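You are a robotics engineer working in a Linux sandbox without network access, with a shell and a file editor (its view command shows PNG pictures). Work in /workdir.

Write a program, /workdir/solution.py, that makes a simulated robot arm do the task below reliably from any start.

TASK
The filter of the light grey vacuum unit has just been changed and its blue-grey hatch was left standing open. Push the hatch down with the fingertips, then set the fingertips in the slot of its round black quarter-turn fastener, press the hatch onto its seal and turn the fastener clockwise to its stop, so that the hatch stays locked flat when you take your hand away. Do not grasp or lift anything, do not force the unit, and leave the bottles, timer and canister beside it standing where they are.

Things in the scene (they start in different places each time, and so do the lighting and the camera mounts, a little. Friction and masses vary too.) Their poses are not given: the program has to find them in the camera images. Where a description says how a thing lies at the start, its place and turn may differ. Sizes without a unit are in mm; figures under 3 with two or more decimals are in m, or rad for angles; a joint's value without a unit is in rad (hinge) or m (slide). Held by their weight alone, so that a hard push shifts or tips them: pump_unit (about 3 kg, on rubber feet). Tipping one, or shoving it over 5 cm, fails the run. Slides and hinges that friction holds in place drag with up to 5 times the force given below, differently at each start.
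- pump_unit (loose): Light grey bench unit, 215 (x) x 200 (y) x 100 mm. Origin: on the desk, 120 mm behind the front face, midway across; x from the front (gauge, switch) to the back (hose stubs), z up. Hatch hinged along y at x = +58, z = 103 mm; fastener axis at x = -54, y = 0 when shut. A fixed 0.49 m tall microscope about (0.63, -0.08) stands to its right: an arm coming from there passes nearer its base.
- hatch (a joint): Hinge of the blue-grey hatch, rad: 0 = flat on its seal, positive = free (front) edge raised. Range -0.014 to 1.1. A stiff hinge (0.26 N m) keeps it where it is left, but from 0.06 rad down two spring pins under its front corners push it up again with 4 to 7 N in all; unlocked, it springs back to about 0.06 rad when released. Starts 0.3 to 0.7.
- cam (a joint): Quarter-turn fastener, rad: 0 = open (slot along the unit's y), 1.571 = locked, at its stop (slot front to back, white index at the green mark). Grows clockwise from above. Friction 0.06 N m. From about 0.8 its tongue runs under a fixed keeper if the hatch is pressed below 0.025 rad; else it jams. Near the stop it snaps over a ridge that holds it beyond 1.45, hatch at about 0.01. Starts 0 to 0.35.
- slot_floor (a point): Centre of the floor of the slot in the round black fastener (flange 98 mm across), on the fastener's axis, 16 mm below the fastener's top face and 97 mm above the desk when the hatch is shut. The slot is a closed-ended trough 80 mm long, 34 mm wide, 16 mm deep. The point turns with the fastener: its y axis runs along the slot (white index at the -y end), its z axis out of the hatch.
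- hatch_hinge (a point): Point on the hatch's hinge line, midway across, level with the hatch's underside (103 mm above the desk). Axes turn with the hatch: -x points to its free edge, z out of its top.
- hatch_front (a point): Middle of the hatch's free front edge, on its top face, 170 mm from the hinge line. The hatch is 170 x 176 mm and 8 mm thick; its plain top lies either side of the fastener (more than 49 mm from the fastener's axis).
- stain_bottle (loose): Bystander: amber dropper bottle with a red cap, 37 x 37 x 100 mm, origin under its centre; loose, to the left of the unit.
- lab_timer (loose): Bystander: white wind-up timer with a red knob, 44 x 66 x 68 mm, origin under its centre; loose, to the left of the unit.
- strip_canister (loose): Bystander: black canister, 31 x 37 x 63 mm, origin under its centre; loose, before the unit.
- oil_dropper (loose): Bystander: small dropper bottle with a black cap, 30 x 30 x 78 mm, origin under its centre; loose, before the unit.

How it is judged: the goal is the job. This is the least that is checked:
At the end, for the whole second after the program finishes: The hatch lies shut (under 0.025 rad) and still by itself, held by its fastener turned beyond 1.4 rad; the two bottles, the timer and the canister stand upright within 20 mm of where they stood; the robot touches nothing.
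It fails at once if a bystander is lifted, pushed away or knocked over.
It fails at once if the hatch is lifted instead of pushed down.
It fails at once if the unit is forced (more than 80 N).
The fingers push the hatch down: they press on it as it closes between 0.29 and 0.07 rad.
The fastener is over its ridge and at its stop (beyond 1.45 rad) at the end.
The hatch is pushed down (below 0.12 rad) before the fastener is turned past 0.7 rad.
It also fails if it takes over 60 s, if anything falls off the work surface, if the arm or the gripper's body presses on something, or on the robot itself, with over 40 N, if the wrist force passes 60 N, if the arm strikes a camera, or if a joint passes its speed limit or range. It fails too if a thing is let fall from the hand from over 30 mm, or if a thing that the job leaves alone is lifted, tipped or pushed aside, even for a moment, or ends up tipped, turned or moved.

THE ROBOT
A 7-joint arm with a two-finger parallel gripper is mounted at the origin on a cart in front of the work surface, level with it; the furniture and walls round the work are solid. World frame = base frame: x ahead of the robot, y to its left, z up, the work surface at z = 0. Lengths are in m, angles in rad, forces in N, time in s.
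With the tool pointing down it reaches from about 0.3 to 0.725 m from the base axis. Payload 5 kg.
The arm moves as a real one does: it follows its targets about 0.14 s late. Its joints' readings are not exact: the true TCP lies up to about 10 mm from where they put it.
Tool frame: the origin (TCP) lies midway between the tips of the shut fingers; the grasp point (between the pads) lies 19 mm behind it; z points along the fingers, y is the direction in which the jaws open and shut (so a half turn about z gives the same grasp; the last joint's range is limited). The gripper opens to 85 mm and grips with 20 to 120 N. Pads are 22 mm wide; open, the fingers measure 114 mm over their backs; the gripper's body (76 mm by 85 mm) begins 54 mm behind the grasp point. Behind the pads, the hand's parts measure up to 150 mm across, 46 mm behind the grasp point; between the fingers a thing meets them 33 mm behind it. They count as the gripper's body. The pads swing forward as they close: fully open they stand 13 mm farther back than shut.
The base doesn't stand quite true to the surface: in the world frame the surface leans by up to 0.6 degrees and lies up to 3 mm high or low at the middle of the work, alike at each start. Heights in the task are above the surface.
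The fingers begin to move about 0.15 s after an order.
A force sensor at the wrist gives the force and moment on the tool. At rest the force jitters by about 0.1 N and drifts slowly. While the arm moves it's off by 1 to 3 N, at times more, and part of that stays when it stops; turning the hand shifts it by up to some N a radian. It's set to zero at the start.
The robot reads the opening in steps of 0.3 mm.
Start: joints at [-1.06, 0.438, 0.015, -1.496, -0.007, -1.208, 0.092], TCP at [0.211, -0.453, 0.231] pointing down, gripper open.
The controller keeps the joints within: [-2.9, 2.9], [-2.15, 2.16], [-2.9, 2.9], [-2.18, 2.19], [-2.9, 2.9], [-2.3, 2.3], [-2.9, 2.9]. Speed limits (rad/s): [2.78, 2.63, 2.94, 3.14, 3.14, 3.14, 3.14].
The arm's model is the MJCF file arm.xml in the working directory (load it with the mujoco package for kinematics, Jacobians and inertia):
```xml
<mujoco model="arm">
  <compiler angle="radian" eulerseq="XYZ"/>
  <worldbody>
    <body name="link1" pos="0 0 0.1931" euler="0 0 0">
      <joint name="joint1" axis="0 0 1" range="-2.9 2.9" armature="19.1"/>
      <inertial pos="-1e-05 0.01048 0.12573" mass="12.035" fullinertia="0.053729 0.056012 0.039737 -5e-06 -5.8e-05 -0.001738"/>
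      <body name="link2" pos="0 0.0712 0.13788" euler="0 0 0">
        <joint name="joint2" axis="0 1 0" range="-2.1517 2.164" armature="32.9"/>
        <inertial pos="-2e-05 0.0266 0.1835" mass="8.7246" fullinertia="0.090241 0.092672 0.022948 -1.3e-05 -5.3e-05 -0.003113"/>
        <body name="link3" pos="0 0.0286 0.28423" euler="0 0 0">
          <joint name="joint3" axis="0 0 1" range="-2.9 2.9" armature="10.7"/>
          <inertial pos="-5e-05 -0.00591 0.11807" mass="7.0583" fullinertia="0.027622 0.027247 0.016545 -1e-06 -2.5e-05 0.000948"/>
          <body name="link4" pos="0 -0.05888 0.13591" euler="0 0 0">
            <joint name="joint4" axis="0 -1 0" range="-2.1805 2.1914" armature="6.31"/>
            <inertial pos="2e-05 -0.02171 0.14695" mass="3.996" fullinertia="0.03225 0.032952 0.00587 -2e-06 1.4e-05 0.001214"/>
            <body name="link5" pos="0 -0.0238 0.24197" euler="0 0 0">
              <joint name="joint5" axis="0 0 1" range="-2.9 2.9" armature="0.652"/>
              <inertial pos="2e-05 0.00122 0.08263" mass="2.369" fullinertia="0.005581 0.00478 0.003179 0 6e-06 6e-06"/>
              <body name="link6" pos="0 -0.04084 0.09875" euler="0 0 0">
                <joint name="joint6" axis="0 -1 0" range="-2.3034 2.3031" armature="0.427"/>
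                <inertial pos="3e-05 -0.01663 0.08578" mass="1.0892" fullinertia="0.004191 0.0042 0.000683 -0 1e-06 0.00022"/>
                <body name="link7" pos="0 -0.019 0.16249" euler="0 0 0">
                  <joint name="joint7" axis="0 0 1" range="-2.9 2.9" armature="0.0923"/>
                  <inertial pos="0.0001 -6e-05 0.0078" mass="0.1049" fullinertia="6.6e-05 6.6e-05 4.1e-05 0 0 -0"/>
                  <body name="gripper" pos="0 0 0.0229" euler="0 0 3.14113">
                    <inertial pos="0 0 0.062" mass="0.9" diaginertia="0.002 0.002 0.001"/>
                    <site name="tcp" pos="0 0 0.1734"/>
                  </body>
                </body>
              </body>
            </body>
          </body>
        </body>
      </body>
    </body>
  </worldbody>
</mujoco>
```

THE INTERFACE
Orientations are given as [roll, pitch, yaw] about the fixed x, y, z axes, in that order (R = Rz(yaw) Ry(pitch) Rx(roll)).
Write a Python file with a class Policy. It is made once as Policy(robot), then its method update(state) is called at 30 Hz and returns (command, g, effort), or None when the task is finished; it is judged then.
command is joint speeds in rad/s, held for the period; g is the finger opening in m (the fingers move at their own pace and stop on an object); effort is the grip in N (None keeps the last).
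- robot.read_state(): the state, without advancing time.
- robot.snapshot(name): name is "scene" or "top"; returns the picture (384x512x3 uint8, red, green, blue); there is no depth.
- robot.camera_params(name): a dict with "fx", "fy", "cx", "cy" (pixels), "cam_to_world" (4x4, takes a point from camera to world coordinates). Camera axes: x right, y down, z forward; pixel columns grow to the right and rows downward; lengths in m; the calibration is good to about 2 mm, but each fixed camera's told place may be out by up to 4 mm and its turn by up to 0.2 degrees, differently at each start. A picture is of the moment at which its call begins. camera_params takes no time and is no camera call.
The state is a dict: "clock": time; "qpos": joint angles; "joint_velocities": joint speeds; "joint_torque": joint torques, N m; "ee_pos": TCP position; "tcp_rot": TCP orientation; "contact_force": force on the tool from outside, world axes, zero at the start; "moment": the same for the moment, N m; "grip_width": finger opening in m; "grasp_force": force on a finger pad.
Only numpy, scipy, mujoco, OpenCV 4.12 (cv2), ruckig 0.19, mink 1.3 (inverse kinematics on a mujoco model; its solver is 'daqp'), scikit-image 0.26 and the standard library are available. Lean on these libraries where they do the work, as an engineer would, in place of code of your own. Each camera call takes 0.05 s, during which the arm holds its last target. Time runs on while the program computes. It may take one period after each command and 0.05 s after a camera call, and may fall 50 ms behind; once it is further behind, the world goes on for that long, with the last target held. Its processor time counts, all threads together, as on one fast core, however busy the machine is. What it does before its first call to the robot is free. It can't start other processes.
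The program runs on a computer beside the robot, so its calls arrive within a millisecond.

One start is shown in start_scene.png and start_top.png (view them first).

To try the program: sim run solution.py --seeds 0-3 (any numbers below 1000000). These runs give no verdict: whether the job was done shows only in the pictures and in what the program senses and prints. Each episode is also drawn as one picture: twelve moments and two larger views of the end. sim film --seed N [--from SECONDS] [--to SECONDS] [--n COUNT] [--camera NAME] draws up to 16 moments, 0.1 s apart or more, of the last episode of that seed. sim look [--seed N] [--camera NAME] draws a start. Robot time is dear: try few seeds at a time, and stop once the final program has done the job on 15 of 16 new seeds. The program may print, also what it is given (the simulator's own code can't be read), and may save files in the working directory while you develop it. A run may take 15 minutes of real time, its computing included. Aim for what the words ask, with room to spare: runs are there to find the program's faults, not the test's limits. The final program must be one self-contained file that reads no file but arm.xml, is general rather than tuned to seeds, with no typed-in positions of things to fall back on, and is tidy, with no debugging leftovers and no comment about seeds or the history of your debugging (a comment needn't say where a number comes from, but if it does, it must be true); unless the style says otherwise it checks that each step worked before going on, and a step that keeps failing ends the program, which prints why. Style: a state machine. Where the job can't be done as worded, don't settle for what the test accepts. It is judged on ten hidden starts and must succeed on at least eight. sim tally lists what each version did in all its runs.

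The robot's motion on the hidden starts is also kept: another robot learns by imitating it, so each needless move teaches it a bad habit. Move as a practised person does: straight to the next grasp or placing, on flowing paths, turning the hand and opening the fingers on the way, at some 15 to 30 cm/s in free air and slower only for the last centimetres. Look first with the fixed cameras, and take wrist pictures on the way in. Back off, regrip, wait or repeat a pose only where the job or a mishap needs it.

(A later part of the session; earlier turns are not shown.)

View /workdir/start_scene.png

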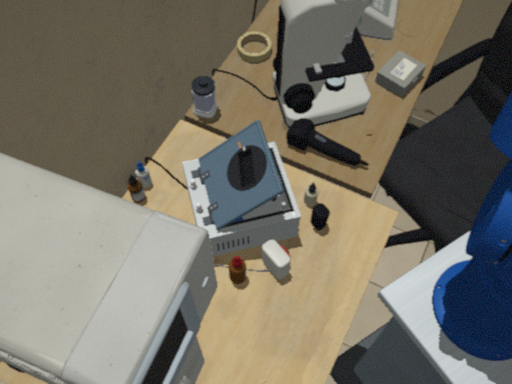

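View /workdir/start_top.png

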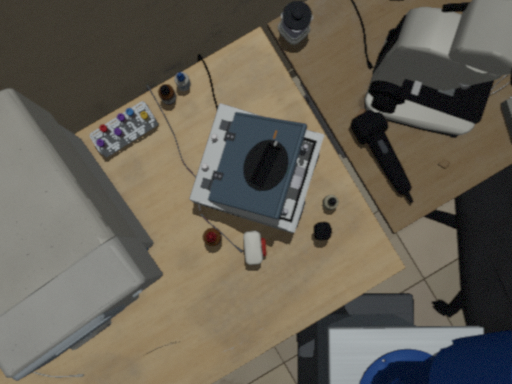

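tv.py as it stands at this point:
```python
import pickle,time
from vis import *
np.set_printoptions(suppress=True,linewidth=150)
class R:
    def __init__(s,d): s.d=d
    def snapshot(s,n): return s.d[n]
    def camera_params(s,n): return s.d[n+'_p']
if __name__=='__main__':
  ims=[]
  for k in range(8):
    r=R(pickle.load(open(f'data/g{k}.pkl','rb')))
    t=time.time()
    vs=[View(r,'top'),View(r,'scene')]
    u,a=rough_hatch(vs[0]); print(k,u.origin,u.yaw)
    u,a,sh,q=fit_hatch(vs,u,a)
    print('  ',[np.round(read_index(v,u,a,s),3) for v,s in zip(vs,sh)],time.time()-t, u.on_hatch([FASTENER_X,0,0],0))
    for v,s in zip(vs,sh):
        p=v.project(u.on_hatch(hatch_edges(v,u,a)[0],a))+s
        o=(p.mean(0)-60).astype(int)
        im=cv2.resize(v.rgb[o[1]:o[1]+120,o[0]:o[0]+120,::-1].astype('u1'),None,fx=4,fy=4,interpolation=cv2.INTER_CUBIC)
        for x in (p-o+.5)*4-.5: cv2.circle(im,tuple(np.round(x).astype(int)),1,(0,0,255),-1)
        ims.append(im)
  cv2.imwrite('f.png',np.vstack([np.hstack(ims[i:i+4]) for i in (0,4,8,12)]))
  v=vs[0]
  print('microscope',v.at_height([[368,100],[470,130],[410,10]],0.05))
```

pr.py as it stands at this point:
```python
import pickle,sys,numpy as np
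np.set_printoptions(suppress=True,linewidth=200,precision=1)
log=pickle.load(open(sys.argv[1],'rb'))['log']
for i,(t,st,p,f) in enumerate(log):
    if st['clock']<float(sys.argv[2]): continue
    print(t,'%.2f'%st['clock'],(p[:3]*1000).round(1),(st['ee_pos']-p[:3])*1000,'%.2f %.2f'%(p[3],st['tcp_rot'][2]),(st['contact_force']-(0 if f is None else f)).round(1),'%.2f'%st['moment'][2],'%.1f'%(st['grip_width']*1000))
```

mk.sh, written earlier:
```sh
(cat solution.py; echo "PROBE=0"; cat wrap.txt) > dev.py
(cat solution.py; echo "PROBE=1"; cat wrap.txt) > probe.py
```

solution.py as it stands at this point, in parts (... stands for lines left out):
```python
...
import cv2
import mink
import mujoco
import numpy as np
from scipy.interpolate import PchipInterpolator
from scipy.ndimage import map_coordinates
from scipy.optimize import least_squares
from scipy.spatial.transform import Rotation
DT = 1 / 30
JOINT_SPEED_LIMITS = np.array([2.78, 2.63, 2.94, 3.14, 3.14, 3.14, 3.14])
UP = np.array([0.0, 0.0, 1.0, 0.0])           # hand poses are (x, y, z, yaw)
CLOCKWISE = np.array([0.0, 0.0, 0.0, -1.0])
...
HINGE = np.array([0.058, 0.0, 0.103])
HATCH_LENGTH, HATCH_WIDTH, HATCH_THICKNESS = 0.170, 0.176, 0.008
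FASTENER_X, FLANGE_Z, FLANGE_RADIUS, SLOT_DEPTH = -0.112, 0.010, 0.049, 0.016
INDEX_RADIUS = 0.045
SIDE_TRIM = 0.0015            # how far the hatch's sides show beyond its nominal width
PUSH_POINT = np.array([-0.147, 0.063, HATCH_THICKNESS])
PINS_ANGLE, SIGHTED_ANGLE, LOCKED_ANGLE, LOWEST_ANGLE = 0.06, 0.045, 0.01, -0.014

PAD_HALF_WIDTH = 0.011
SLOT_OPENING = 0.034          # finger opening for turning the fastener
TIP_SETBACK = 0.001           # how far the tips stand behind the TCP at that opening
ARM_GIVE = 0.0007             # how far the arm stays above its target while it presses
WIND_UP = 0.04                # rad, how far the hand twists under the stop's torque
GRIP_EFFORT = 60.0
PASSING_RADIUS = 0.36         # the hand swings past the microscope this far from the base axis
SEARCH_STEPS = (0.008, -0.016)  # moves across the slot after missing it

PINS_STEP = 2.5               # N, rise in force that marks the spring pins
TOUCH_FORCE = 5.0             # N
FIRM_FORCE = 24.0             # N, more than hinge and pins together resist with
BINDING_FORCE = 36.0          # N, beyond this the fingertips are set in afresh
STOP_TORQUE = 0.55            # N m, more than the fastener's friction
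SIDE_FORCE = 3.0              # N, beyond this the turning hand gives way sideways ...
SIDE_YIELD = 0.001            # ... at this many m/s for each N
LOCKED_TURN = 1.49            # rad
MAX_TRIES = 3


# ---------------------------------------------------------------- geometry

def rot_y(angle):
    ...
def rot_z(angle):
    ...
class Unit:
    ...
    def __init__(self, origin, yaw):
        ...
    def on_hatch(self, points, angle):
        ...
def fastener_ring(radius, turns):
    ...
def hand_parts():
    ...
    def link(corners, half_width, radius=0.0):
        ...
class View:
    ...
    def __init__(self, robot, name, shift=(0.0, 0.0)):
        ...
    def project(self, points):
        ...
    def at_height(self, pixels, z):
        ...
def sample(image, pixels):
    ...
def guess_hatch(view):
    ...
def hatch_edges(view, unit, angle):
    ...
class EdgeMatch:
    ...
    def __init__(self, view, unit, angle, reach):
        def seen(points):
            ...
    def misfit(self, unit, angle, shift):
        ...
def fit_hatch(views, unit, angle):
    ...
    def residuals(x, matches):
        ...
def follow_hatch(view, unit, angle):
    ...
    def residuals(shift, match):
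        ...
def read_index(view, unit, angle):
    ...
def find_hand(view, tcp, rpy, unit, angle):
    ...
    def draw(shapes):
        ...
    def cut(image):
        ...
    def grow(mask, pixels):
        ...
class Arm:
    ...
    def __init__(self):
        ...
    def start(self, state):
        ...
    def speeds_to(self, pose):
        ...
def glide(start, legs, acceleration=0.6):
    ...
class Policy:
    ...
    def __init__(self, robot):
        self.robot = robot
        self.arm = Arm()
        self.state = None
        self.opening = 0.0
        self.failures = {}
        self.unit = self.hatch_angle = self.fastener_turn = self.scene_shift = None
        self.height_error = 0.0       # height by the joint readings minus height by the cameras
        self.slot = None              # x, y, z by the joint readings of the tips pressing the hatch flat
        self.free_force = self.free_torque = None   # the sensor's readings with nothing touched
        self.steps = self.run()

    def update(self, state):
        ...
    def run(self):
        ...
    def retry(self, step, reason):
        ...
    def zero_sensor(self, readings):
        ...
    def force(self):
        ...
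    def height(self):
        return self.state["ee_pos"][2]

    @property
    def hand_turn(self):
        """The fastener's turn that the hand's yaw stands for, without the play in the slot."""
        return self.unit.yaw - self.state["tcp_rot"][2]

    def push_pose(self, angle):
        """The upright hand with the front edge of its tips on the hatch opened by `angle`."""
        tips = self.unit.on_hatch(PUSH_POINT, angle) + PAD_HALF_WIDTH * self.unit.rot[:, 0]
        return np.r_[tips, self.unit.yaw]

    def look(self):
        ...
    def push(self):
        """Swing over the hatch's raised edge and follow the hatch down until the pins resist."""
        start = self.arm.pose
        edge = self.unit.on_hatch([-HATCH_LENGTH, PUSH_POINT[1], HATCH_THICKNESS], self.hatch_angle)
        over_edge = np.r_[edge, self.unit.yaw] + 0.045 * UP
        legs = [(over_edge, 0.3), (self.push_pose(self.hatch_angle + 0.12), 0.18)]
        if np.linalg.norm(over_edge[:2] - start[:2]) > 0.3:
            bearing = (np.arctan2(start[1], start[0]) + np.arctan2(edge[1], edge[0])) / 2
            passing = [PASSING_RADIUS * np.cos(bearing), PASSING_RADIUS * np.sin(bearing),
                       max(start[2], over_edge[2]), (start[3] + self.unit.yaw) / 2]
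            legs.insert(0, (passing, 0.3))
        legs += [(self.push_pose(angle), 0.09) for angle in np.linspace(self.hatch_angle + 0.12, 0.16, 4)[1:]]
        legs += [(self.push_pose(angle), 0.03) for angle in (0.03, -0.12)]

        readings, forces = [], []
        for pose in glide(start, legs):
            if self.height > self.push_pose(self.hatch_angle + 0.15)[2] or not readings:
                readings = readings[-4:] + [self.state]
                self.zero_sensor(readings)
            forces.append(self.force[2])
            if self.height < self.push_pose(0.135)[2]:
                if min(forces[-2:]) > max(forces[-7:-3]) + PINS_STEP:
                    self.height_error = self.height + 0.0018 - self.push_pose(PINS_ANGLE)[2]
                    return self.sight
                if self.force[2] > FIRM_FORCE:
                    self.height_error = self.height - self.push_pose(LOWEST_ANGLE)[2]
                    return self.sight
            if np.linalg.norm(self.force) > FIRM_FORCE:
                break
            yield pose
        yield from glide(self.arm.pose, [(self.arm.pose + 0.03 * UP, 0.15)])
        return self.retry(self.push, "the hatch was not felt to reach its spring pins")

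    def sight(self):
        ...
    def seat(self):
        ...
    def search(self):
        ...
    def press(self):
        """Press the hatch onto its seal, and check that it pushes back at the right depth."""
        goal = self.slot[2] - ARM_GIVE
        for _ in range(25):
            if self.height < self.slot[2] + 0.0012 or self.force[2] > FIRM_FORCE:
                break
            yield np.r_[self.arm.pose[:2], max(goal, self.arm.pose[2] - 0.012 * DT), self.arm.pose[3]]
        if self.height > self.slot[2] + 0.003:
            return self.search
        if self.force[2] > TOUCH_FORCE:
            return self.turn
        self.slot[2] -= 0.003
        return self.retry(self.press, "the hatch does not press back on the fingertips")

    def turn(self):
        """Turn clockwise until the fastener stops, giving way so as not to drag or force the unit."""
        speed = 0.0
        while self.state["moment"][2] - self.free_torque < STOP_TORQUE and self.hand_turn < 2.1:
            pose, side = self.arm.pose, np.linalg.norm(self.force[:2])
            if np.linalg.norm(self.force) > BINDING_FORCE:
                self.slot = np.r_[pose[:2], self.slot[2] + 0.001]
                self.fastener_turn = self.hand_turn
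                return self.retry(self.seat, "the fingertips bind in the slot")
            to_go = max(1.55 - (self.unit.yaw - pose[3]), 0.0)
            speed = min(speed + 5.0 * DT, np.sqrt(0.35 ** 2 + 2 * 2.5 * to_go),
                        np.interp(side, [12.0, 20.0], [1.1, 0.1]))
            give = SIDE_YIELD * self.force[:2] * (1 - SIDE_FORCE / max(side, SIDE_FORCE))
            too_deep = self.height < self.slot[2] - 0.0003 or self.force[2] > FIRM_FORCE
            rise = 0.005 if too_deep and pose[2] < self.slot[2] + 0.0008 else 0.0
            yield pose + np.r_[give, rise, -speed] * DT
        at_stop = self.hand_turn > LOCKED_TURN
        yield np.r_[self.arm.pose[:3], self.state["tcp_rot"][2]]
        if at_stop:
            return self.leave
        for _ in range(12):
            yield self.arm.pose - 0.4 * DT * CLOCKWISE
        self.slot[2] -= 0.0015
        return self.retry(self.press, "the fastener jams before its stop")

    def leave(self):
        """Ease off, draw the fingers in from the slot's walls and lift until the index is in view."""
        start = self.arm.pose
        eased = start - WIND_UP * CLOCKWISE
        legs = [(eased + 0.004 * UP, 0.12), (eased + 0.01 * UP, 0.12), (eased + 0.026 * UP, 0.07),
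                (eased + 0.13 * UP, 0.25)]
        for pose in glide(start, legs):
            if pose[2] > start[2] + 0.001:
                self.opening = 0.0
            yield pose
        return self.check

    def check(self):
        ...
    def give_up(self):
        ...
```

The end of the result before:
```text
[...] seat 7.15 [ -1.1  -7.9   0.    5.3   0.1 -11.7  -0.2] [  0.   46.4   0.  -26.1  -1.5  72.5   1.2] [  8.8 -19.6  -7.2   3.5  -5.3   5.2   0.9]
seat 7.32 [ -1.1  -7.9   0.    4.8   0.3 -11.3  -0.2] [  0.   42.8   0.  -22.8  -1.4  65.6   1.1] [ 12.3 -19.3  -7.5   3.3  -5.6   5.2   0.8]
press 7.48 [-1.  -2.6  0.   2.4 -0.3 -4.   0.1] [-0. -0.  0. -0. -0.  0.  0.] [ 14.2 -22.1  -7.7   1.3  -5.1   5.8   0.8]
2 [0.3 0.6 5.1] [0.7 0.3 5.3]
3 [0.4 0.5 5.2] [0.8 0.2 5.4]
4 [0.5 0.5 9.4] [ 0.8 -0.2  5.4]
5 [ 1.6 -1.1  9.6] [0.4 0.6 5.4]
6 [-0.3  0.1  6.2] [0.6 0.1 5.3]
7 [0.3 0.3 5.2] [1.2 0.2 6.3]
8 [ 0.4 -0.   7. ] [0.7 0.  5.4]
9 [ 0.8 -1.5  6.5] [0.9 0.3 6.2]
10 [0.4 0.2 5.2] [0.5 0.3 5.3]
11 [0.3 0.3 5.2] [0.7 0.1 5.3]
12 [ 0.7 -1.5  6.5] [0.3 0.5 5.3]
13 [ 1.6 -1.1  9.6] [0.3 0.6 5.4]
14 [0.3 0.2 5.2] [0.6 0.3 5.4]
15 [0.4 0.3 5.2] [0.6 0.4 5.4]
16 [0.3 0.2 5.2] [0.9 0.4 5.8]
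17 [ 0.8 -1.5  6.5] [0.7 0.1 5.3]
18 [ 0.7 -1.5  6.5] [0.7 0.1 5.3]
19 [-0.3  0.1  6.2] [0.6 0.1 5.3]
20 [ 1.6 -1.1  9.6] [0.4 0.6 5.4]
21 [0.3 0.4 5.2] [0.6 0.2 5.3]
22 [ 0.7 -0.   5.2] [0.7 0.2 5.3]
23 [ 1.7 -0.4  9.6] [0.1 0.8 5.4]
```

```bash
cd /workdir; python - <<'E'
s=open('solution.py').read()
def rep(a,b):
    global s
    assert s.count(a)==1,a
    s=s.replace(a,b)
rep("ARM_GIVE = 0.0007 ","ARM_GIVE = 0.0003 ")
rep("# how far the arm stays above its target while it presses","# aim this much deeper, as the arm gives under the load")
rep("WIND_UP = 0.04                # rad, how far the hand twists under the stop's torque","EASE_OFF = 0.02               # rad, turned back at the stop: too little to move the fastener")
rep("WIND_UP * CLOCKWISE","EASE_OFF * CLOCKWISE")
rep("BINDING_FORCE = 36.0","BINDING_FORCE = 42.0");rep("SIDE_FORCE = 3.0 ","SIDE_FORCE = 6.5 ");rep("SIDE_YIELD = 0.001  ","SIDE_YIELD = 0.0008 ")
rep("PINS_STEP =","PINS_OVERRUN = 0.0018         # how far the hand has gone on by the time the pins are felt\nPINS_STEP =")
rep("self.height + 0.0018","self.height + PINS_OVERRUN")
rep("self.slot[2] + 0.0012 or","self.slot[2] + 0.0015 or")
rep('''            too_deep = self.height < self.slot[2] - 0.0003 or self.force[2] > FIRM_FORCE
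            rise = 0.005 if too_deep and pose[2] < self.slot[2] + 0.0008 else 0.0
''','''            too_deep = self.height < self.slot[2] - 0.0008 or self.force[2] > FIRM_FORCE
            rise = 0.012 if too_deep and pose[2] < self.slot[2] + 0.004 else 0.0
''')
open('solution.py','w').write(s)
E
sh mk.sh; sim run dev.py --seeds 1007,1003,1002
```

```text
seed 1007: ran (12.6 s)
  peaks (forces smoothed over 0.04 s; joint_speed as a share of its limit): {'wrist_N': 19.8, 'joint_speed': 0.35}
  printed:
    follow px [-0.6 -0.6]
    hand [ 2.3  0.3 -0. ] t 0.004
    turn start: z-slot 1.4 Fz 14.1
    hand_turn 1.89 yielded [-0.8 -2.3]
    follow px [ 1.4 -0.3]
    Locked: the index stands at 1.57 rad.
    look 0.0 push 0.0 sight 5.4 seat 5.5 press 7.4 turn 7.5 leave 10.1 check 11.2
    unit [ 0.474  0.297 -0.   ] yaw 0.45 hatch 0.56 cam 0.22 dz -6.5
    side max 14.6  Fz -2.0..15.2  Mz max 0.99
    data/r25.pkl
seed 1003: ran (12.77 s)
  peaks (forces smoothed over 0.04 s; joint_speed as a share of its limit): {'wrist_N': 21.7, 'joint_speed': 0.34}
  printed:
    follow px [-0.2  0.1]
    hand [-2.   0.1 -0. ] t 0.004
    turn start: z-slot 1.2 Fz 12.2
    hand_turn 1.88 yielded [-3.9 -2.1]
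    follow px [ 0.3 -1.4]
    Locked: the index stands at 1.55 rad.
    look 0.0 push 0.0 sight 5.4 seat 5.5 press 7.5 turn 7.5 leave 10.2 check 11.4
    unit [ 0.451  0.345 -0.   ] yaw 1.16 hatch 0.70 cam 0.24 dz -6.0
    side max 18.1  Fz -1.2..15.0  Mz max 0.88
    data/r24.pkl
seed 1002: ran (12.07 s)
  peaks (forces smoothed over 0.04 s; joint_speed as a share of its limit): {'wrist_N': 16.79, 'joint_speed': 0.35}
  printed:
    follow px [-0.2 -0.6]
    hand [ 3.7 -1.7  0. ] t 0.003
    turn start: z-slot 1.1 Fz 11.7
    hand_turn 1.90 yielded [ 1.3 -2.2]
    follow px [-0.  -0.3]
    Locked: the index stands at 1.56 rad.
    look 0.0 push 0.0 sight 5.0 seat 5.0 press 7.0 turn 7.0 leave 9.6 check 10.7
    unit [0.454 0.313 0.002] yaw 0.71 hatch 0.41 cam 0.26 dz -8.1
    side max 15.1  Fz -1.6..12.3  Mz max 0.94
    data/r26.pkl
seed 1002 drawn, picture: /workdir/pics/film_47_1002.png
seed 1003 drawn, picture: /workdir/pics/film_47_1003.png
seed 1007 drawn, picture: /workdir/pics/film_47_1007.png
3 run
```

```bash
cd /workdir; cat > mv.py <<'E'
import pickle,sys,cv2,numpy as np
from solution import *
from tv import R
for k in sys.argv[1:]:
    D=pickle.load(open(f'data/r{k}.pkl','rb'));tcp,rpy,o,yaw,ang,sh,p0=D['hand'];P=D['pics'];u=Unit(o,yaw)
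    a,b=View(R(P[1]),'scene',sh),View(R(P[-1]),'scene',sh);out=[]
    for pt in ([-.12,.1,.01],[.095,-.1,.1],[.03,.1,.04]):
        c=a.project(u.rot@pt+u.origin)
        f=lambda v,h:cv2.resize(cv2.getRectSubPix(np.clip(v.blueness,-.12,0) if pt[0]!=.03 else np.log(v.grey+5),(h,h),tuple(c)),None,fx=5,fy=5,interpolation=cv2.INTER_CUBIC)
        _,m,_,l=cv2.minMaxLoc(cv2.matchTemplate(f(b,22),f(a,12),cv2.TM_CCOEFF_NORMED));out.append('%s(%.2f)'%((np.array(l)-25)/5,m))
    L=[l for l in D['log'] if l[0]=='turn'];s=[np.linalg.norm((l[1]['contact_force']-l[3])[:2]) for l in L]
    print(k,*out,'side',np.round(s[::5]).astype(int))
E
python mv.py 2 3 4 18 19 20 21 22 23 24 25 26
```

```text
2 [0. 0.](1.00) [0. 0.](1.00) [0. 0.](1.00) side [ 2  3  4  1  7  8 10 13 16 11  3  4  3  5  4]
3 [0.8 0.4](1.00) [0.2 0.2](1.00) [-5.   1.8](0.99) side [1 2 1 7 5 5 9 8 7 7 6 6 5 4 2]
4 [0.  0.2](1.00) [0. 0.](1.00) [0. 0.](1.00) side [ 4  3  2  7  8 11 14 12 11  8  6  5  6  5]
18 [0. 0.](0.99) [0. 0.](1.00) [0. 0.](1.00) side [ 2  1  5 10 11  9  7  6  4  2  4  6]
19 [0.2 0. ](1.00) [-0.2  0. ](1.00) [0. 0.](1.00) side [ 1  1  8  7 11 12  8 10 14  4  4  2  2]
20 [0.2 0.2](1.00) [0. 0.](1.00) [0. 0.](1.00) side [ 3  2  5 11  8  7  9  7  5  5  1]
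21 [0.4 0. ](1.00) [0. 0.](1.00) [0. 0.](0.99) side [ 2  3  6 15 15  5 10  9  4  8  8 10]
22 [0. 0.](1.00) [0. 0.](1.00) [0. 0.](0.99) side [1 1 4 5 7 8 9 8 5 4 7 5 6 2]
23 [ 0.2 -0.4](0.99) [0. 0.](1.00) [0.2 0. ](1.00) side [ 3  0  5 13 12 13  6  9  8  8  2  6  6]
24 [ 0.8 -1.4](0.99) [ 0.6 -1.2](1.00) [ 0.8 -1.6](0.98) side [ 2  3  5 17 17 12  9 15 10 14 14 10 12 15 15 16 14]
25 [ 1.4 -0.6](0.98) [ 1.  -0.4](1.00) [0.2 0. ](0.99) side [ 4  0  5 11 13 13 13 14  8  6 11 14  7 13 14 13]
26 [-0.2  0. ](1.00) [0. 0.](1.00) [0.  0.2](0.99) side [ 1  0  4  5  7  8  8  7  6 10  9  8  8  9 11]
```

```bash
cd /workdir; sed -i 's/SIDE_FORCE = 6.5 /SIDE_FORCE = 4.0 /; s/SIDE_YIELD = 0.0008 /SIDE_YIELD = 0.001  /' solution.py; sh mk.sh; sim run dev.py --seeds 1007,1003; python mv.py 27 28
```

```text
seed 1007: ran (12.63 s, 0.07 s of it while the program computed)
  peaks (forces smoothed over 0.04 s; joint_speed as a share of its limit): {'wrist_N': 20.01, 'joint_speed': 0.34}
  printed:
    follow px [-1.  -0.8]
    hand [ 2.  -0.1 -0. ] t 0.004
    turn start: z-slot 1.4 Fz 13.9
    hand_turn 1.90 yielded [-1. -0.]
    follow px [ 1.2 -0.3]
    Locked: the index stands at 1.56 rad.
    look 0.0 push 0.0 sight 5.4 seat 5.5 press 7.5 turn 7.5 leave 10.1 check 11.3
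    unit [ 0.474  0.297 -0.   ] yaw 0.45 hatch 0.56 cam 0.22 dz -6.5
    side max 14.7  Fz -1.8..17.1  Mz max 0.97
    data/r28.pkl
seed 1003: ran (12.72 s, 0.05 s of it while the program computed)
  peaks (forces smoothed over 0.04 s; joint_speed as a share of its limit): {'wrist_N': 20.5, 'joint_speed': 0.35}
  printed:
    follow px [-0.3  0.1]
    hand [-2.   0.1 -0. ] t 0.004
    turn start: z-slot 1.2 Fz 11.5
    hand_turn 1.89 yielded [-5.3  0. ]
    follow px [ 0.1 -0.7]
    Locked: the index stands at 1.56 rad.
    look 0.0 push 0.0 sight 5.5 seat 5.6 press 7.5 turn 7.6 leave 10.2 check 11.4
    unit [ 0.451  0.345 -0.   ] yaw 1.16 hatch 0.70 cam 0.24 dz -6.0
    side max 18.6  Fz -1.7..14.8  Mz max 1.05
    data/r27.pkl
seed 1003 drawn, picture: /workdir/pics/film_49_1003.png
seed 1007 drawn, picture: /workdir/pics/film_49_1007.png
2 run
27 [ 0.4 -0.6](0.99) [ 0.2 -0.6](1.00) [ 0.4 -0.8](0.96) side [ 2  3  4 15 16  6  9 11 11 12  8 11 16 14 10 13]
28 [ 1.2 -0.6](0.98) [ 0.8 -0.4](0.99) [0.2 0. ](0.99) side [ 3  2  5 12 14 14  5  7  8  5  9  7 15 14 13 10]
```

```bash
cd /workdir; python pr.py data/r28.pkl 7.4 | awk 'NR%2==0' | head -46;python pr.py data/r27.pkl 8.8 | awk 'NR%2==0' | head -26
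```

```text
seat 7.45 [423.6 273.2  89. ] [ 0.8 -0.2  3.8] 0.23 0.23 [-0.8  0.7  4.4] -0.06 33.9
press 7.52 [423.6 273.2  89. ] [ 0.9 -0.2  2.3] 0.23 0.23 [-2.2  0.5 13.7] -0.11 33.9
turn 7.58 [423.6 273.2  89. ] [ 0.9 -0.2  1.3] 0.21 0.23 [-2.5  0.2 14. ] -0.10 33.9
turn 7.65 [423.6 273.2  89. ] [ 1.  -0.2  0.9] 0.17 0.23 [-1.9 -0.4 14.4] -0.06 33.9
turn 7.72 [423.6 273.2  89. ] [ 1.2 -0.1  0.9] 0.11 0.21 [ 1.  -1.6 14.1] -0.00 34.2
turn 7.78 [423.6 273.2  89. ] [ 1.7 -0.   0.9] 0.04 0.18 [ 3.5 -0.9 12.3] 0.05 34.2
turn 7.85 [423.6 273.2  89. ] [1.9 0.  0.9] -0.03 0.13 [ 3.4 -3.2 12.8] 0.17 34.2
turn 7.92 [423.6 273.1  89. ] [ 1.9 -0.   0.9] -0.11 0.06 [ 2.1 -5.4 12.8] 0.17 34.2
turn 7.98 [423.7 272.8  89. ] [1.9 0.2 0.9] -0.18 -0.01 [  0.  -10.2  14. ] 0.18 34.2
turn 8.05 [423.7 272.3  89. ] [1.7 0.4 0.8] -0.25 -0.08 [  2.2 -11.8  14.3] 0.20 34.2
turn 8.12 [423.9 271.8  89. ] [1.4 0.7 0.7] -0.32 -0.15 [  4.7 -11.4  15.1] 0.20 34.2
turn 8.18 [424.1 271.2  89. ] [1.1 1.  0.6] -0.39 -0.22 [  4.1 -12.2  15. ] 0.18 34.2
turn 8.25 [424.3 270.7  89. ] [0.7 1.5 0.5] -0.45 -0.29 [  5.1 -11.4  14. ] 0.19 34.2
turn 8.32 [424.6 270.1  89. ] [0.2 1.9 0.4] -0.51 -0.35 [  6.2 -12.   13.9] 0.19 34.2
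turn 8.38 [424.9 269.6  89. ] [-0.2  2.3  0.3] -0.58 -0.42 [  6.2 -12.2  13.9] 0.18 34.2
turn 8.45 [425.1 269.   89. ] [-0.6  2.6  0.2] -0.64 -0.48 [  5.4 -12.   13.9] 0.18 34.2
turn 8.52 [425.3 268.7  89. ] [-0.6  2.5  0.1] -0.71 -0.54 [ 1.7 -7.3 13.8] 0.20 34.2
turn 8.58 [425.2 268.6  89. ] [-0.6  2.1  0. ] -0.79 -0.61 [-2.8 -3.5 13.9] 0.20 34.2
turn 8.65 [425.2 268.6  89. ] [-0.6  1.8 -0.1] -0.86 -0.68 [-5.  -1.4 14.4] 0.22 34.2
turn 8.72 [425.  268.5  89. ] [-0.7  1.6 -0.2] -0.93 -0.75 [-6.3 -2.6 15.1] 0.23 34.2
turn 8.78 [424.8 268.4  89. ] [-0.6  1.6 -0.3] -0.99 -0.82 [-7.2 -4.1 14.5] 0.22 34.2
turn 8.85 [424.6 268.3  89. ] [-0.7  1.5 -0.4] -1.04 -0.89 [-6.2 -3.5 15.4] 0.24 34.2
turn 8.92 [424.4 268.2  89.4] [-0.7  1.4 -1. ] -1.08 -0.95 [-5.9 -3.4 15.4] 0.23 34.2
turn 8.98 [424.3 268.2  90.2] [-0.9  1.3 -1.9] -1.11 -1.01 [-4.2 -2.  16.1] 0.22 34.2
turn 9.05 [424.3 268.2  91. ] [-1.   1.2 -2.8] -1.13 -1.05 [-4.3 -1.7 15.9] 0.23 34.2
turn 9.12 [424.1 268.1  91.8] [-0.9  1.2 -3.6] -1.16 -1.08 [-6.2 -2.6 15.7] 0.23 34.2
turn 9.18 [423.9 268.   92.6] [-0.7  1.3 -4.4] -1.18 -1.11 [-7.8 -3.  15.3] 0.23 34.2
turn 9.25 [423.6 267.9  93.4] [-0.4  1.4 -5.2] -1.20 -1.14 [-9.  -2.5 14.8] 0.23 34.2
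turn 9.32 [423.2 267.8  93.4] [-0.1  1.4 -5.3] -1.23 -1.16 [-9.5 -3.2 17.1] 0.23 34.2
turn 9.38 [422.9 267.8  93.4] [ 0.1  1.5 -5.1] -1.25 -1.18 [-6.4  2.8  7.4] 0.22 34.2
turn 9.45 [422.7 268.1  93.4] [ 0.2  1.2 -4.8] -1.27 -1.21 [-4.9  9.1 -0. ] 0.22 33.9
turn 9.52 [422.5 268.6  93.4] [ 0.4  0.7 -4.6] -1.30 -1.23 [-4.8 11.2 -0.3] 0.30 33.9
turn 9.58 [422.4 269.2  93.4] [ 0.6  0.1 -4.5] -1.32 -1.26 [-2.4 12.2 -0.6] 0.36 33.9
turn 9.65 [422.3 269.8  93.4] [ 0.7 -0.4 -4.4] -1.34 -1.28 [-1.5 13.6 -1.4] 0.39 33.9
turn 9.72 [422.3 270.5  93.4] [ 0.7 -1.1 -4.4] -1.37 -1.30 [-0.1 14.3 -1.1] 0.40 34.2
turn 9.78 [422.3 271.1  93.4] [ 0.7 -1.7 -4.4] -1.39 -1.33 [ 0.  13.5 -1. ] 0.39 34.2
turn 9.85 [422.3 271.7  93.4] [ 0.7 -2.3 -4.4] -1.41 -1.35 [ 0.4 13.2 -0.6] 0.37 34.2
turn 9.92 [422.4 272.3  93.4] [ 0.6 -2.8 -4.4] -1.44 -1.38 [ 2.4 12.5 -0.3] 0.38 34.2
turn 9.98 [422.5 272.8  93.4] [ 0.3 -3.  -4.4] -1.46 -1.40 [ 1.4 11.6  1. ] 0.35 34.2
turn 10.05 [422.6 273.2  93.4] [-0.1 -3.  -4.4] -1.48 -1.42 [3.5 9.4 1.2] 0.49 34.2
leave 10.12 [422.6 273.2  93.7] [-0.3 -2.8 -4.7] -1.43 -1.45 [5.5 3.9 1.4] 0.90 34.2
leave 10.18 [422.6 273.2  96.4] [-0.2 -2.7 -7.3] -1.42 -1.45 [ 3.3  0.2 -0.1] 0.94 34.2
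leave 10.25 [422.6 273.2 101.7] [ -0.3  -2.7 -12.4] -1.41 -1.44 [ 3.9  0.9 -0.3] 0.53 34.2
leave 10.32 [422.6 273.2 106.5] [ -0.6  -2.9 -16.1] -1.41 -1.43 [-1.9  0.1 -1.4] 0.18 32.6
leave 10.38 [422.6 273.2 111.2] [ -1.5  -3.7 -17.3] -1.41 -1.42 [-1.9  0.7 -0.5] -0.00 23.2
leave 10.45 [422.6 273.2 115.9] [ -0.8  -3.2 -16.2] -1.41 -1.42 [-1.3  1.2 -0.8] -0.01 13.1
turn 8.83 [432.3 289.2  92. ] [-0.8  0.4 -3.4] -0.25 -0.07 [ -5.3 -10.4  13.4] 0.25 33.9
turn 8.90 [432.  288.8  92.8] [-0.7  0.3 -4.4] -0.30 -0.14 [-6.7 -8.  14.6] 0.25 33.9
turn 8.97 [431.7 288.5  93.6] [-0.7  0.2 -5.4] -0.35 -0.21 [-8.4 -6.3 14.7] 0.24 33.9
turn 9.03 [431.4 288.3  94. ] [-0.6  0.1 -6. ] -0.39 -0.27 [-9.  -3.7 14.8] 0.24 33.9
turn 9.10 [430.9 288.3  94. ] [-0.5  0.1 -5.8] -0.41 -0.32 [-12.2   1.5   7.2] 0.24 33.9
turn 9.17 [430.5 288.5  94. ] [-0.4 -0.3 -5.4] -0.44 -0.36 [-8.9  3.6  2.1] 0.21 33.9
turn 9.23 [430.2 288.6  94. ] [-0.4 -0.7 -5.1] -0.46 -0.39 [-6.3  4.6  1.6] 0.21 33.9
turn 9.30 [430.  288.8  94. ] [-0.3 -0.9 -4.9] -0.48 -0.42 [-5.7  5.   1.4] 0.20 33.9
turn 9.37 [429.8 289.   94. ] [-0.3 -1.2 -4.8] -0.51 -0.44 [-5.8  6.2  1.7] 0.20 33.9
turn 9.43 [429.6 289.3  94. ] [-0.1 -1.6 -4.8] -0.53 -0.47 [-7.4  8.3  2. ] 0.33 33.9
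turn 9.50 [429.  289.9  94. ] [ 0.3 -2.2 -4.8] -0.55 -0.49 [-11.7  14.4   1.7] 0.51 34.2
turn 9.57 [428.6 290.6  94. ] [ 0.8 -2.8 -4.8] -0.57 -0.51 [-10.   13.7   1.2] 0.47 34.2
turn 9.63 [428.1 291.2  94. ] [ 1.2 -3.5 -4.8] -0.60 -0.54 [-8.6 12.9  1.2] 0.47 34.2
turn 9.70 [427.7 291.8  94. ] [ 1.5 -3.9 -4.7] -0.62 -0.56 [-8.  12.5  1.2] 0.46 34.2
turn 9.77 [427.4 292.4  94. ] [ 1.5 -4.  -4.7] -0.64 -0.58 [-7.  12.3  0.2] 0.43 34.2
turn 9.83 [427.1 292.9  94. ] [ 1.4 -4.  -4.7] -0.67 -0.61 [-5.4 10.5  1.3] 0.37 34.2
turn 9.90 [426.9 293.3  94. ] [ 1.2 -3.8 -4.7] -0.69 -0.63 [-4.2  9.4  0.7] 0.35 34.2
turn 9.97 [426.8 293.7  94. ] [ 1.1 -3.7 -4.7] -0.71 -0.66 [-3.4  9.5  1.1] 0.36 34.2
turn 10.03 [426.6 294.1  94. ] [ 0.9 -3.8 -4.7] -0.74 -0.68 [-3.7 11.5  1.3] 0.39 34.2
turn 10.10 [426.5 294.7  94. ] [ 0.9 -3.9 -4.7] -0.76 -0.70 [-3.3 12.6  0.8] 0.42 34.2
turn 10.17 [426.4 295.   94. ] [ 0.7 -3.9 -4.7] -0.72 -0.72 [-1.7  9.5  1.3] 0.74 34.2
leave 10.23 [426.4 295.   95.4] [ 0.5 -3.6 -6. ] -0.71 -0.74 [1.1 3.8 1.4] 1.05 34.2
leave 10.30 [426.4 295.   99.4] [  0.4  -3.6 -10. ] -0.70 -0.73 [ 1.9 -0.8  2. ] 0.71 34.2
leave 10.37 [426.4 295.  104.9] [  0.5  -3.4 -14.8] -0.70 -0.72 [-1.5 -4.2 -0.6] 0.40 34.2
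leave 10.43 [426.4 295.  109.5] [ -0.4  -4.  -16.7] -0.70 -0.71 [ 0.3 -2.  -1.7] 0.05 28.1
leave 10.50 [426.4 295.  114.2] [ -1.1  -3.6 -16. ] -0.70 -0.71 [-0.  -0.8 -0.7] 0.01 18.3
```

```bash
cd /workdir; python - <<'E'
import pickle,numpy as np
for k in [2,3,4,5,6,8,13,15,16,18,19,20,21,22,26,27,28]:
    D=pickle.load(open(f'data/r{k}.pkl','rb'));yaw=D['hand'][3]
    L=[l for l in D['log'] if l[0]=='turn'];m0=np.median([l[1]['moment'][2] for l in D['log'] if l[0]=='seat'])
    t=np.array([yaw-l[1]['tcp_rot'][2] for l in L]);m=np.array([l[1]['moment'][2]-m0 for l in L])
    print('%2d'%k,' '.join('%3d'%(100*m[(t>=a)&(t<a+.06)].max()) if ((t>=a)&(t<a+.06)).any() else '   ' for a in np.arange(.5,1.95,.06)))
print('  ',' '.join('%3d'%round(100*a) for a in np.arange(.5,1.95,.06)))
E
```

```text
 2  16  17  17  17  16  15  17  17  16  16  15  16  16  15  15  18  18  17  16  17  50  60            
 3  18  17  15  14  18  18  17  19  18  18  20  19  19  19  18  18  16  17  17  17  17  46  56        
 4  16  15  18  17  17  19  17  20  19  17  19  18  18  18  19  19  18  18  19  25  60                
 5  32  32  34  33  34  33  34  33  33  32  33  33  33  33  34  33  32  33  32  47  58                
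 6  26  28  27  25  27  27  26  25  26  27  27  29  26  27  25  26  24  24  24  25  66                
 8  22  20  20  21  20  20  20  19  18  19  19  20  20  18  20  19  19  20  23  22  24  60            
13  33  35  34  34  34  34  34  35  34  35  34  35  34  33  34  34  32  34  33  59                    
15  16  21  21  20  20  20  19  19  18  18  17  18  18  23  29  37  43  43  38  27  20  21  40  61    
16   6  17  28  31  32  33  32  29  25  24  24  22  26  27  26  25  24  23  22  22  22  21  21  64    
18  11  12  12  12  11  11  11  10  10  10  10   9  12  11  11  10  10  11  10  43  59                
19  26  27  27  26  26  26  25  25  26  26  25  27  29  26  27  28  27  24  23  24  50  58            
20  34  34  37  35  36  34  34  33  35  35  36  35  34  35  36  35  34  35  40  57                    
21  25  23  23  23  21  19  21  22  22  21  22  20  22  20  20  21  22  21  68                        
22   9  10   9   8   9   9   9   9   9   9   9   8   8   8   9   8   7  12  14  13  13  65            
26   9  10   9   8   9   9   8   9   9   8   8   7   7   7   9   8   7  17  17  16  17  16  44  66    
27  26  24  23  23  21  19  22  21  21  22  23  22  24  24  23  23  23  20  41  50  46  36  52  73    
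28  25  26  24  25  24  25  25  25  26  27  28  29  29  29  29  28  29  30  30  46  45  45  54  71    
    50  56  62  68  74  80  86  92  98 104 110 116 122 128 134 140 146 152 158 164 170 176 182 188 194
```

```bash
cd /workdir; python - <<'E'
s=open('solution.py').read()
def rep(a,b):
    global s
    assert s.count(a)==1,a
    s=s.replace(a,b)
rep("STOP_TORQUE = 0.55            # N m, more than the fastener's friction","STOP_RISE = 0.14              # N m over the fastener's friction that marks its stop\nBLOCKED_TORQUE = 0.6          # N m, more than friction and ridge together take")
rep('''        while self.state["moment"][2] - self.free_torque < STOP_TORQUE and self.hand_turn < 2.1:
''','''        while not self.fastener_resists() and self.hand_turn < 2.1:
''')
rep("self.slot[2] + 0.004 else","self.slot[2] + 0.002 else")
rep('''    def push_pose(self''','''    def fastener_resists(self):
        """Whether the fastener has met its stop or jammed; a pressed hatch lets the ridge pass freely."""
        self.torques.append(self.state["moment"][2] - self.free_torque)
        if self.hand_turn > 1.55 and self.force[2] > TOUCH_FORCE:
            return self.torques[-1] > np.median(self.torques) + STOP_RISE
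        return self.torques[-1] > BLOCKED_TORQUE

    def push_pose(self''')
rep("        self.steps = self.run()","        self.torques = []             # felt while turning\n        self.steps = self.run()")
rep("EASE_OFF = 0.02 ","EASE_OFF = 0.01 ")
open('solution.py','w').write(s)
E
sh mk.sh; sim run dev.py --seeds 1007,1003,1002,1001; python mv.py 29 30 31 32
```

```text
seed 1007: ran (11.93 s)
  peaks (forces smoothed over 0.04 s; joint_speed as a share of its limit): {'wrist_N': 25.25, 'joint_speed': 0.35}
  printed:
    follow px [-0.6 -0.6]
    hand [ 2.3  0.3 -0. ] t 0.008
    turn start: z-slot 1.4 Fz 14.1
    hand_turn 1.68 yielded [-1.3 -4.1]
    follow px [-0.1 -0. ]
    Locked: the index stands at 1.56 rad.
    look 0.0 push 0.0 sight 5.4 seat 5.5 press 7.4 turn 7.5 leave 9.4 check 10.6
    unit [ 0.474  0.297 -0.   ] yaw 0.45 hatch 0.56 cam 0.22 dz -6.5
    side max 13.4  Fz -3.0..24.5  Mz max 0.68
    data/r30.pkl
seed 1003: ran (11.98 s, 0.05 s of it while the program computed)
  peaks (forces smoothed over 0.04 s; joint_speed as a share of its limit): {'wrist_N': 21.28, 'joint_speed': 0.35}
  printed:
    follow px [-0.3  0.1]
    hand [-2.   0.1 -0. ] t 0.004
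    turn start: z-slot 1.2 Fz 11.5
    hand_turn 1.63 yielded [-0.6 -6.6]
    follow px [-0.1 -0.1]
    Locked: the index stands at 1.55 rad.
    look 0.0 push 0.0 sight 5.5 seat 5.6 press 7.5 turn 7.6 leave 9.5 check 10.6
    unit [ 0.451  0.345 -0.   ] yaw 1.16 hatch 0.70 cam 0.24 dz -6.0
    side max 16.8  Fz -1.4..21.5  Mz max 0.53
    data/r29.pkl
seed 1002: ran (11.92 s, 0.05 s of it while the program computed)
  peaks (forces smoothed over 0.04 s; joint_speed as a share of its limit): {'wrist_N': 13.71, 'joint_speed': 0.35}
  printed:
    follow px [-0.2 -0.6]
    hand [ 3.7 -1.7  0. ] t 0.004
    turn start: z-slot 1.1 Fz 11.6
    hand_turn 1.83 yielded [ 2.9 -3.9]
    follow px [ 0.  -0.4]
    Locked: the index stands at 1.55 rad.
    look 0.0 push 0.0 sight 5.0 seat 5.1 press 7.0 turn 7.1 leave 9.4 check 10.6
    unit [0.454 0.313 0.002] yaw 0.71 hatch 0.41 cam 0.26 dz -8.1
    side max 9.9  Fz -0.9..12.2  Mz max 0.43
    data/r32.pkl
seed 1001: ran (11.3 s)
  peaks (forces smoothed over 0.04 s; joint_speed as a share of its limit): {'wrist_N': 14.44, 'joint_speed': 0.35}
  printed:
    follow px [-0.1 -0.3]
    hand [ 2.3 -3.6  0. ] t 0.004
    turn start: z-slot 1.3 Fz 10.1
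    hand_turn 1.78 yielded [ 1.6 -2.9]
    follow px [-0.2 -0.2]
    Locked: the index stands at 1.53 rad.
    look 0.0 push 0.0 sight 4.6 seat 4.7 press 6.6 turn 6.7 leave 8.8 check 9.9
    unit [0.494 0.265 0.001] yaw 1.15 hatch 0.42 cam 0.33 dz -6.2
    side max 11.5  Fz -1.4..10.4  Mz max 0.48
    data/r31.pkl
seed 1001 drawn, picture: /workdir/pics/film_53_1001.png
seed 1002 drawn, picture: /workdir/pics/film_53_1002.png
seed 1003 drawn, picture: /workdir/pics/film_53_1003.png
seed 1007 drawn, picture: /workdir/pics/film_53_1007.png
4 run
29 [0.2 0. ](1.00) [0. 0.](1.00) [0. 0.](0.99) side [ 2  3  4 15 16  6  9 11 11  5  6 11]
30 [ 0.  -0.2](0.99) [0. 0.](1.00) [0. 0.](1.00) side [ 4  0  5 11 12 13 10  6  8  8  8  9]
31 [0. 0.](1.00) [0. 0.](1.00) [0. 0.](0.98) side [ 1  1  4  5  6  8  9 10  1  2  4  6  7]
32 [-0.2  0. ](1.00) [-0.2  0. ](1.00) [0. 0.](0.99) side [ 2  1  4  4  6  8  7  7  7 10  8  5  7  7]
```

```bash
cd /workdir; python - <<'E'
import pickle,cv2,numpy as np
from solution import *
from tv import R
ims=[]
for k in (29,30,31,32):
    D=pickle.load(open(f'data/r{k}.pkl','rb'));tcp,rpy,o,yaw,ang,sh,p0=D['hand'];u=Unit(o,yaw);d=D['pics'][-1];v=View(R(d),'scene',sh);follow_hatch(v,u,.01)
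    g=np.arange(480)/480*.13-.065;X,Y=np.meshgrid(g,-g);px=v.project(u.on_hatch(np.dstack([X+FASTENER_X,Y,X*0+.01]),.01)).astype('f4')
    im=cv2.remap(d['scene'][...,::-1].copy(),px[...,0],px[...,1],cv2.INTER_CUBIC);im=(255*(im/255.)**.6).astype('u1');im[240,::6]=(0,0,255);ims.append(im)
cv2.imwrite('z.png',np.hstack(ims))
E
sim run solution.py --seeds 2000-2007
```

View /workdir/z.png

```text
seed 2000: ran (12.23 s)
  peaks (forces smoothed over 0.04 s; joint_speed as a share of its limit): {'wrist_N': 20.08, 'joint_speed': 0.35}
  printed:
    Locked: the index stands at 1.58 rad.
seed 2001: ran (12.32 s, 0.06 s of it while the program computed)
  peaks (forces smoothed over 0.04 s; joint_speed as a share of its limit): {'wrist_N': 12.43, 'joint_speed': 0.35}
  printed:
    Locked: the index stands at 1.55 rad.
seed 2002: ran (12.28 s, 0.05 s of it while the program computed)
  peaks (forces smoothed over 0.04 s; joint_speed as a share of its limit): {'wrist_N': 17.55, 'joint_speed': 0.35}
  printed:
    Locked: the index stands at 1.56 rad.
seed 2003: ran (12.25 s, 0.05 s of it while the program computed)
  peaks (forces smoothed over 0.04 s; joint_speed as a share of its limit): {'wrist_N': 10.91, 'joint_speed': 0.35}
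  printed:
    Locked: the index stands at 1.55 rad.
seed 2004: ran (12.17 s)
  peaks (forces smoothed over 0.04 s; joint_speed as a share of its limit): {'wrist_N': 16.94, 'joint_speed': 0.35}
  printed:
    Locked: the index stands at 1.55 rad.
seed 2005: ran (11.82 s, 0.05 s of it while the program computed)
  peaks (forces smoothed over 0.04 s; joint_speed as a share of its limit): {'wrist_N': 17.29, 'joint_speed': 0.35}
  printed:
    Locked: the index stands at 1.56 rad.
seed 2006: ran (12.57 s)
  peaks (forces smoothed over 0.04 s; joint_speed as a share of its limit): {'wrist_N': 14.63, 'joint_speed': 0.35}
  printed:
    Locked: the index stands at 1.54 rad.
seed 2007: ran (11.63 s)
  peaks (forces smoothed over 0.04 s; joint_speed as a share of its limit): {'wrist_N': 16.76, 'joint_speed': 0.35}
  printed:
    Locked: the index stands at 1.57 rad.
seed 2000 drawn, picture: /workdir/pics/film_61_2000.png
seed 2001 drawn, picture: /workdir/pics/film_61_2001.png
seed 2002 drawn, picture: /workdir/pics/film_61_2002.png
seed 2003 drawn, picture: /workdir/pics/film_61_2003.png
seed 2004 drawn, picture: /workdir/pics/film_61_2004.png
seed 2005 drawn, picture: /workdir/pics/film_61_2005.png
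seed 2006 drawn, picture: /workdir/pics/film_61_2006.png
seed 2007 drawn, picture: /workdir/pics/film_61_2007.png
8 run
```

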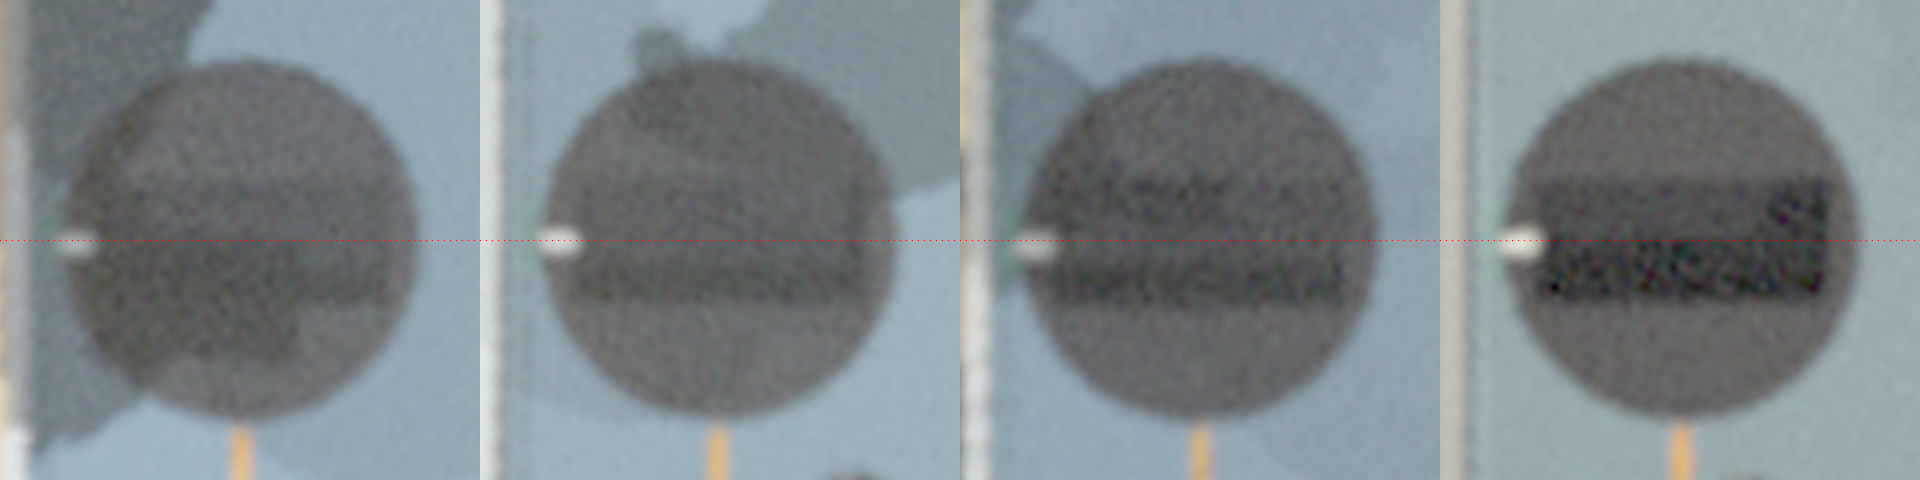

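```bash
cd /workdir; sim run solution.py --seeds 2008-2015; sim tally | tail -30
```

View /workdir/pics/film_61_2006.png

```text
seed 2008: ran (12.53 s, 0.07 s of it while the program computed)
  peaks (forces smoothed over 0.04 s; joint_speed as a share of its limit): {'wrist_N': 23.27, 'joint_speed': 0.35}
  printed:
    The hand's outline is unclear: aiming by the joint readings.
    Locked: the index stands at 1.57 rad.
seed 2009: ran (12.37 s)
  peaks (forces smoothed over 0.04 s; joint_speed as a share of its limit): {'wrist_N': 20.58, 'joint_speed': 0.35}
  printed:
    Locked: the index stands at 1.58 rad.
seed 2010: ran (11.82 s, 0.06 s of it while the program computed)
  peaks (forces smoothed over 0.04 s; joint_speed as a share of its limit): {'wrist_N': 15.79, 'joint_speed': 0.35}
  printed:
    Locked: the index stands at 1.56 rad.
seed 2011: ran (12.28 s, 0.05 s of it while the program computed)
  peaks (forces smoothed over 0.04 s; joint_speed as a share of its limit): {'wrist_N': 16.49, 'joint_speed': 0.35}
  printed:
    Locked: the index stands at 1.55 rad.
seed 2012: ran (12.65 s, 0.05 s of it while the program computed)
  peaks (forces smoothed over 0.04 s; joint_speed as a share of its limit): {'wrist_N': 16.53, 'joint_speed': 0.35}
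  printed:
    Locked: the index stands at 1.56 rad.
seed 2013: ran (11.97 s)
  peaks (forces smoothed over 0.04 s; joint_speed as a share of its limit): {'wrist_N': 16.65, 'joint_speed': 0.35}
  printed:
    Locked: the index stands at 1.56 rad.
seed 2014: ran (12.62 s, 0.05 s of it while the program computed)
  peaks (forces smoothed over 0.04 s; joint_speed as a share of its limit): {'wrist_N': 16.8, 'joint_speed': 0.36}
  printed:
    Locked: the index stands at 1.57 rad.
seed 2015: ran (12.23 s)
  peaks (forces smoothed over 0.04 s; joint_speed as a share of its limit): {'wrist_N': 17.86, 'joint_speed': 0.35}
  printed:
    Locked: the index stands at 1.57 rad.
seed 2008 drawn, picture: /workdir/pics/film_69_2008.png
seed 2009 drawn, picture: /workdir/pics/film_69_2009.png
seed 2010 drawn, picture: /workdir/pics/film_69_2010.png
seed 2011 drawn, picture: /workdir/pics/film_69_2011.png
seed 2012 drawn, picture: /workdir/pics/film_69_2012.png
seed 2013 drawn, picture: /workdir/pics/film_69_2013.png
seed 2014 drawn, picture: /workdir/pics/film_69_2014.png
seed 2015 drawn, picture: /workdir/pics/film_69_2015.png
8 run
versions 1-10: 25 runs
version 11, fault_b.py: 1 runs, on seeds 12; peak wrist force 20 N, highest fall 0 mm, largest shift of a thing to be left alone 0 mm
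version 12, fault_c.py: 1 runs, on seeds 13; peak wrist force 54 N, highest fall 0 mm, largest shift of a thing to be left alone 0 mm
version 13, fault_b.py: 1 runs, on seeds 3; peak wrist force 14 N, highest fall 0 mm, largest shift of a thing to be left alone 0 mm
version 14, fault_c.py: 1 runs, on seeds 13; peak wrist force 27 N, highest fall 0 mm, largest shift of a thing to be left alone 0 mm
version 15, dev.py: 1 runs, on seeds 15; peak wrist force 19 N, highest fall 0 mm, largest shift of a thing to be left alone 0 mm
version 16, dev.py: 3 runs, on seeds 10,12,15; peak wrist force 19 N, highest fall 0 mm, largest shift of a thing to be left alone 0 mm
version 17, solution.py: 8 runs, on seeds 1000-1007; peak wrist force 38 N, highest fall 0 mm, largest shift of a thing to be left alone 0 mm
version 18, dev.py: 3 runs, on seeds 1002-1003,1007; peak wrist force 37 N, highest fall 0 mm, largest shift of a thing to be left alone 0 mm
version 19, dev.py: 3 runs, on seeds 1002-1003,1007; peak wrist force 22 N, highest fall 0 mm, largest shift of a thing to be left alone 0 mm
version 20, dev.py: 2 runs, on seeds 1003,1007; peak wrist force 20 N, highest fall 0 mm, largest shift of a thing to be left alone 0 mm
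version 21, dev.py: 4 runs, on seeds 1001-1003,1007; peak wrist force 25 N, highest fall 0 mm, largest shift of a thing to be left alone 0 mm
version 22, solution.py as it stands: 16 runs, on seeds 2000-2015; peak wrist force 23 N, highest fall 0 mm, largest shift of a thing to be left alone 0 mm
```

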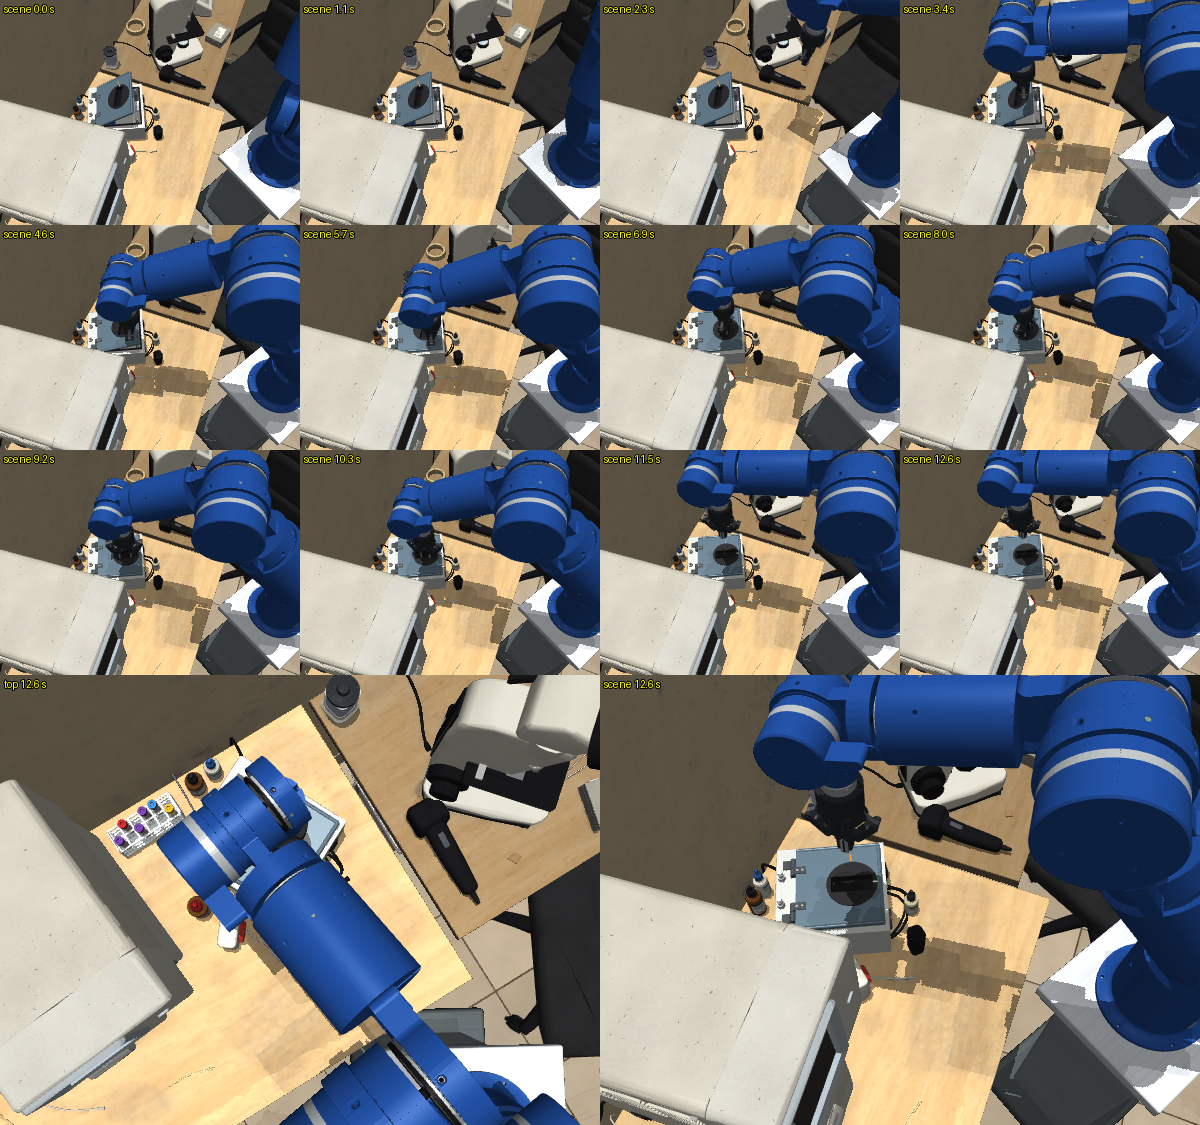

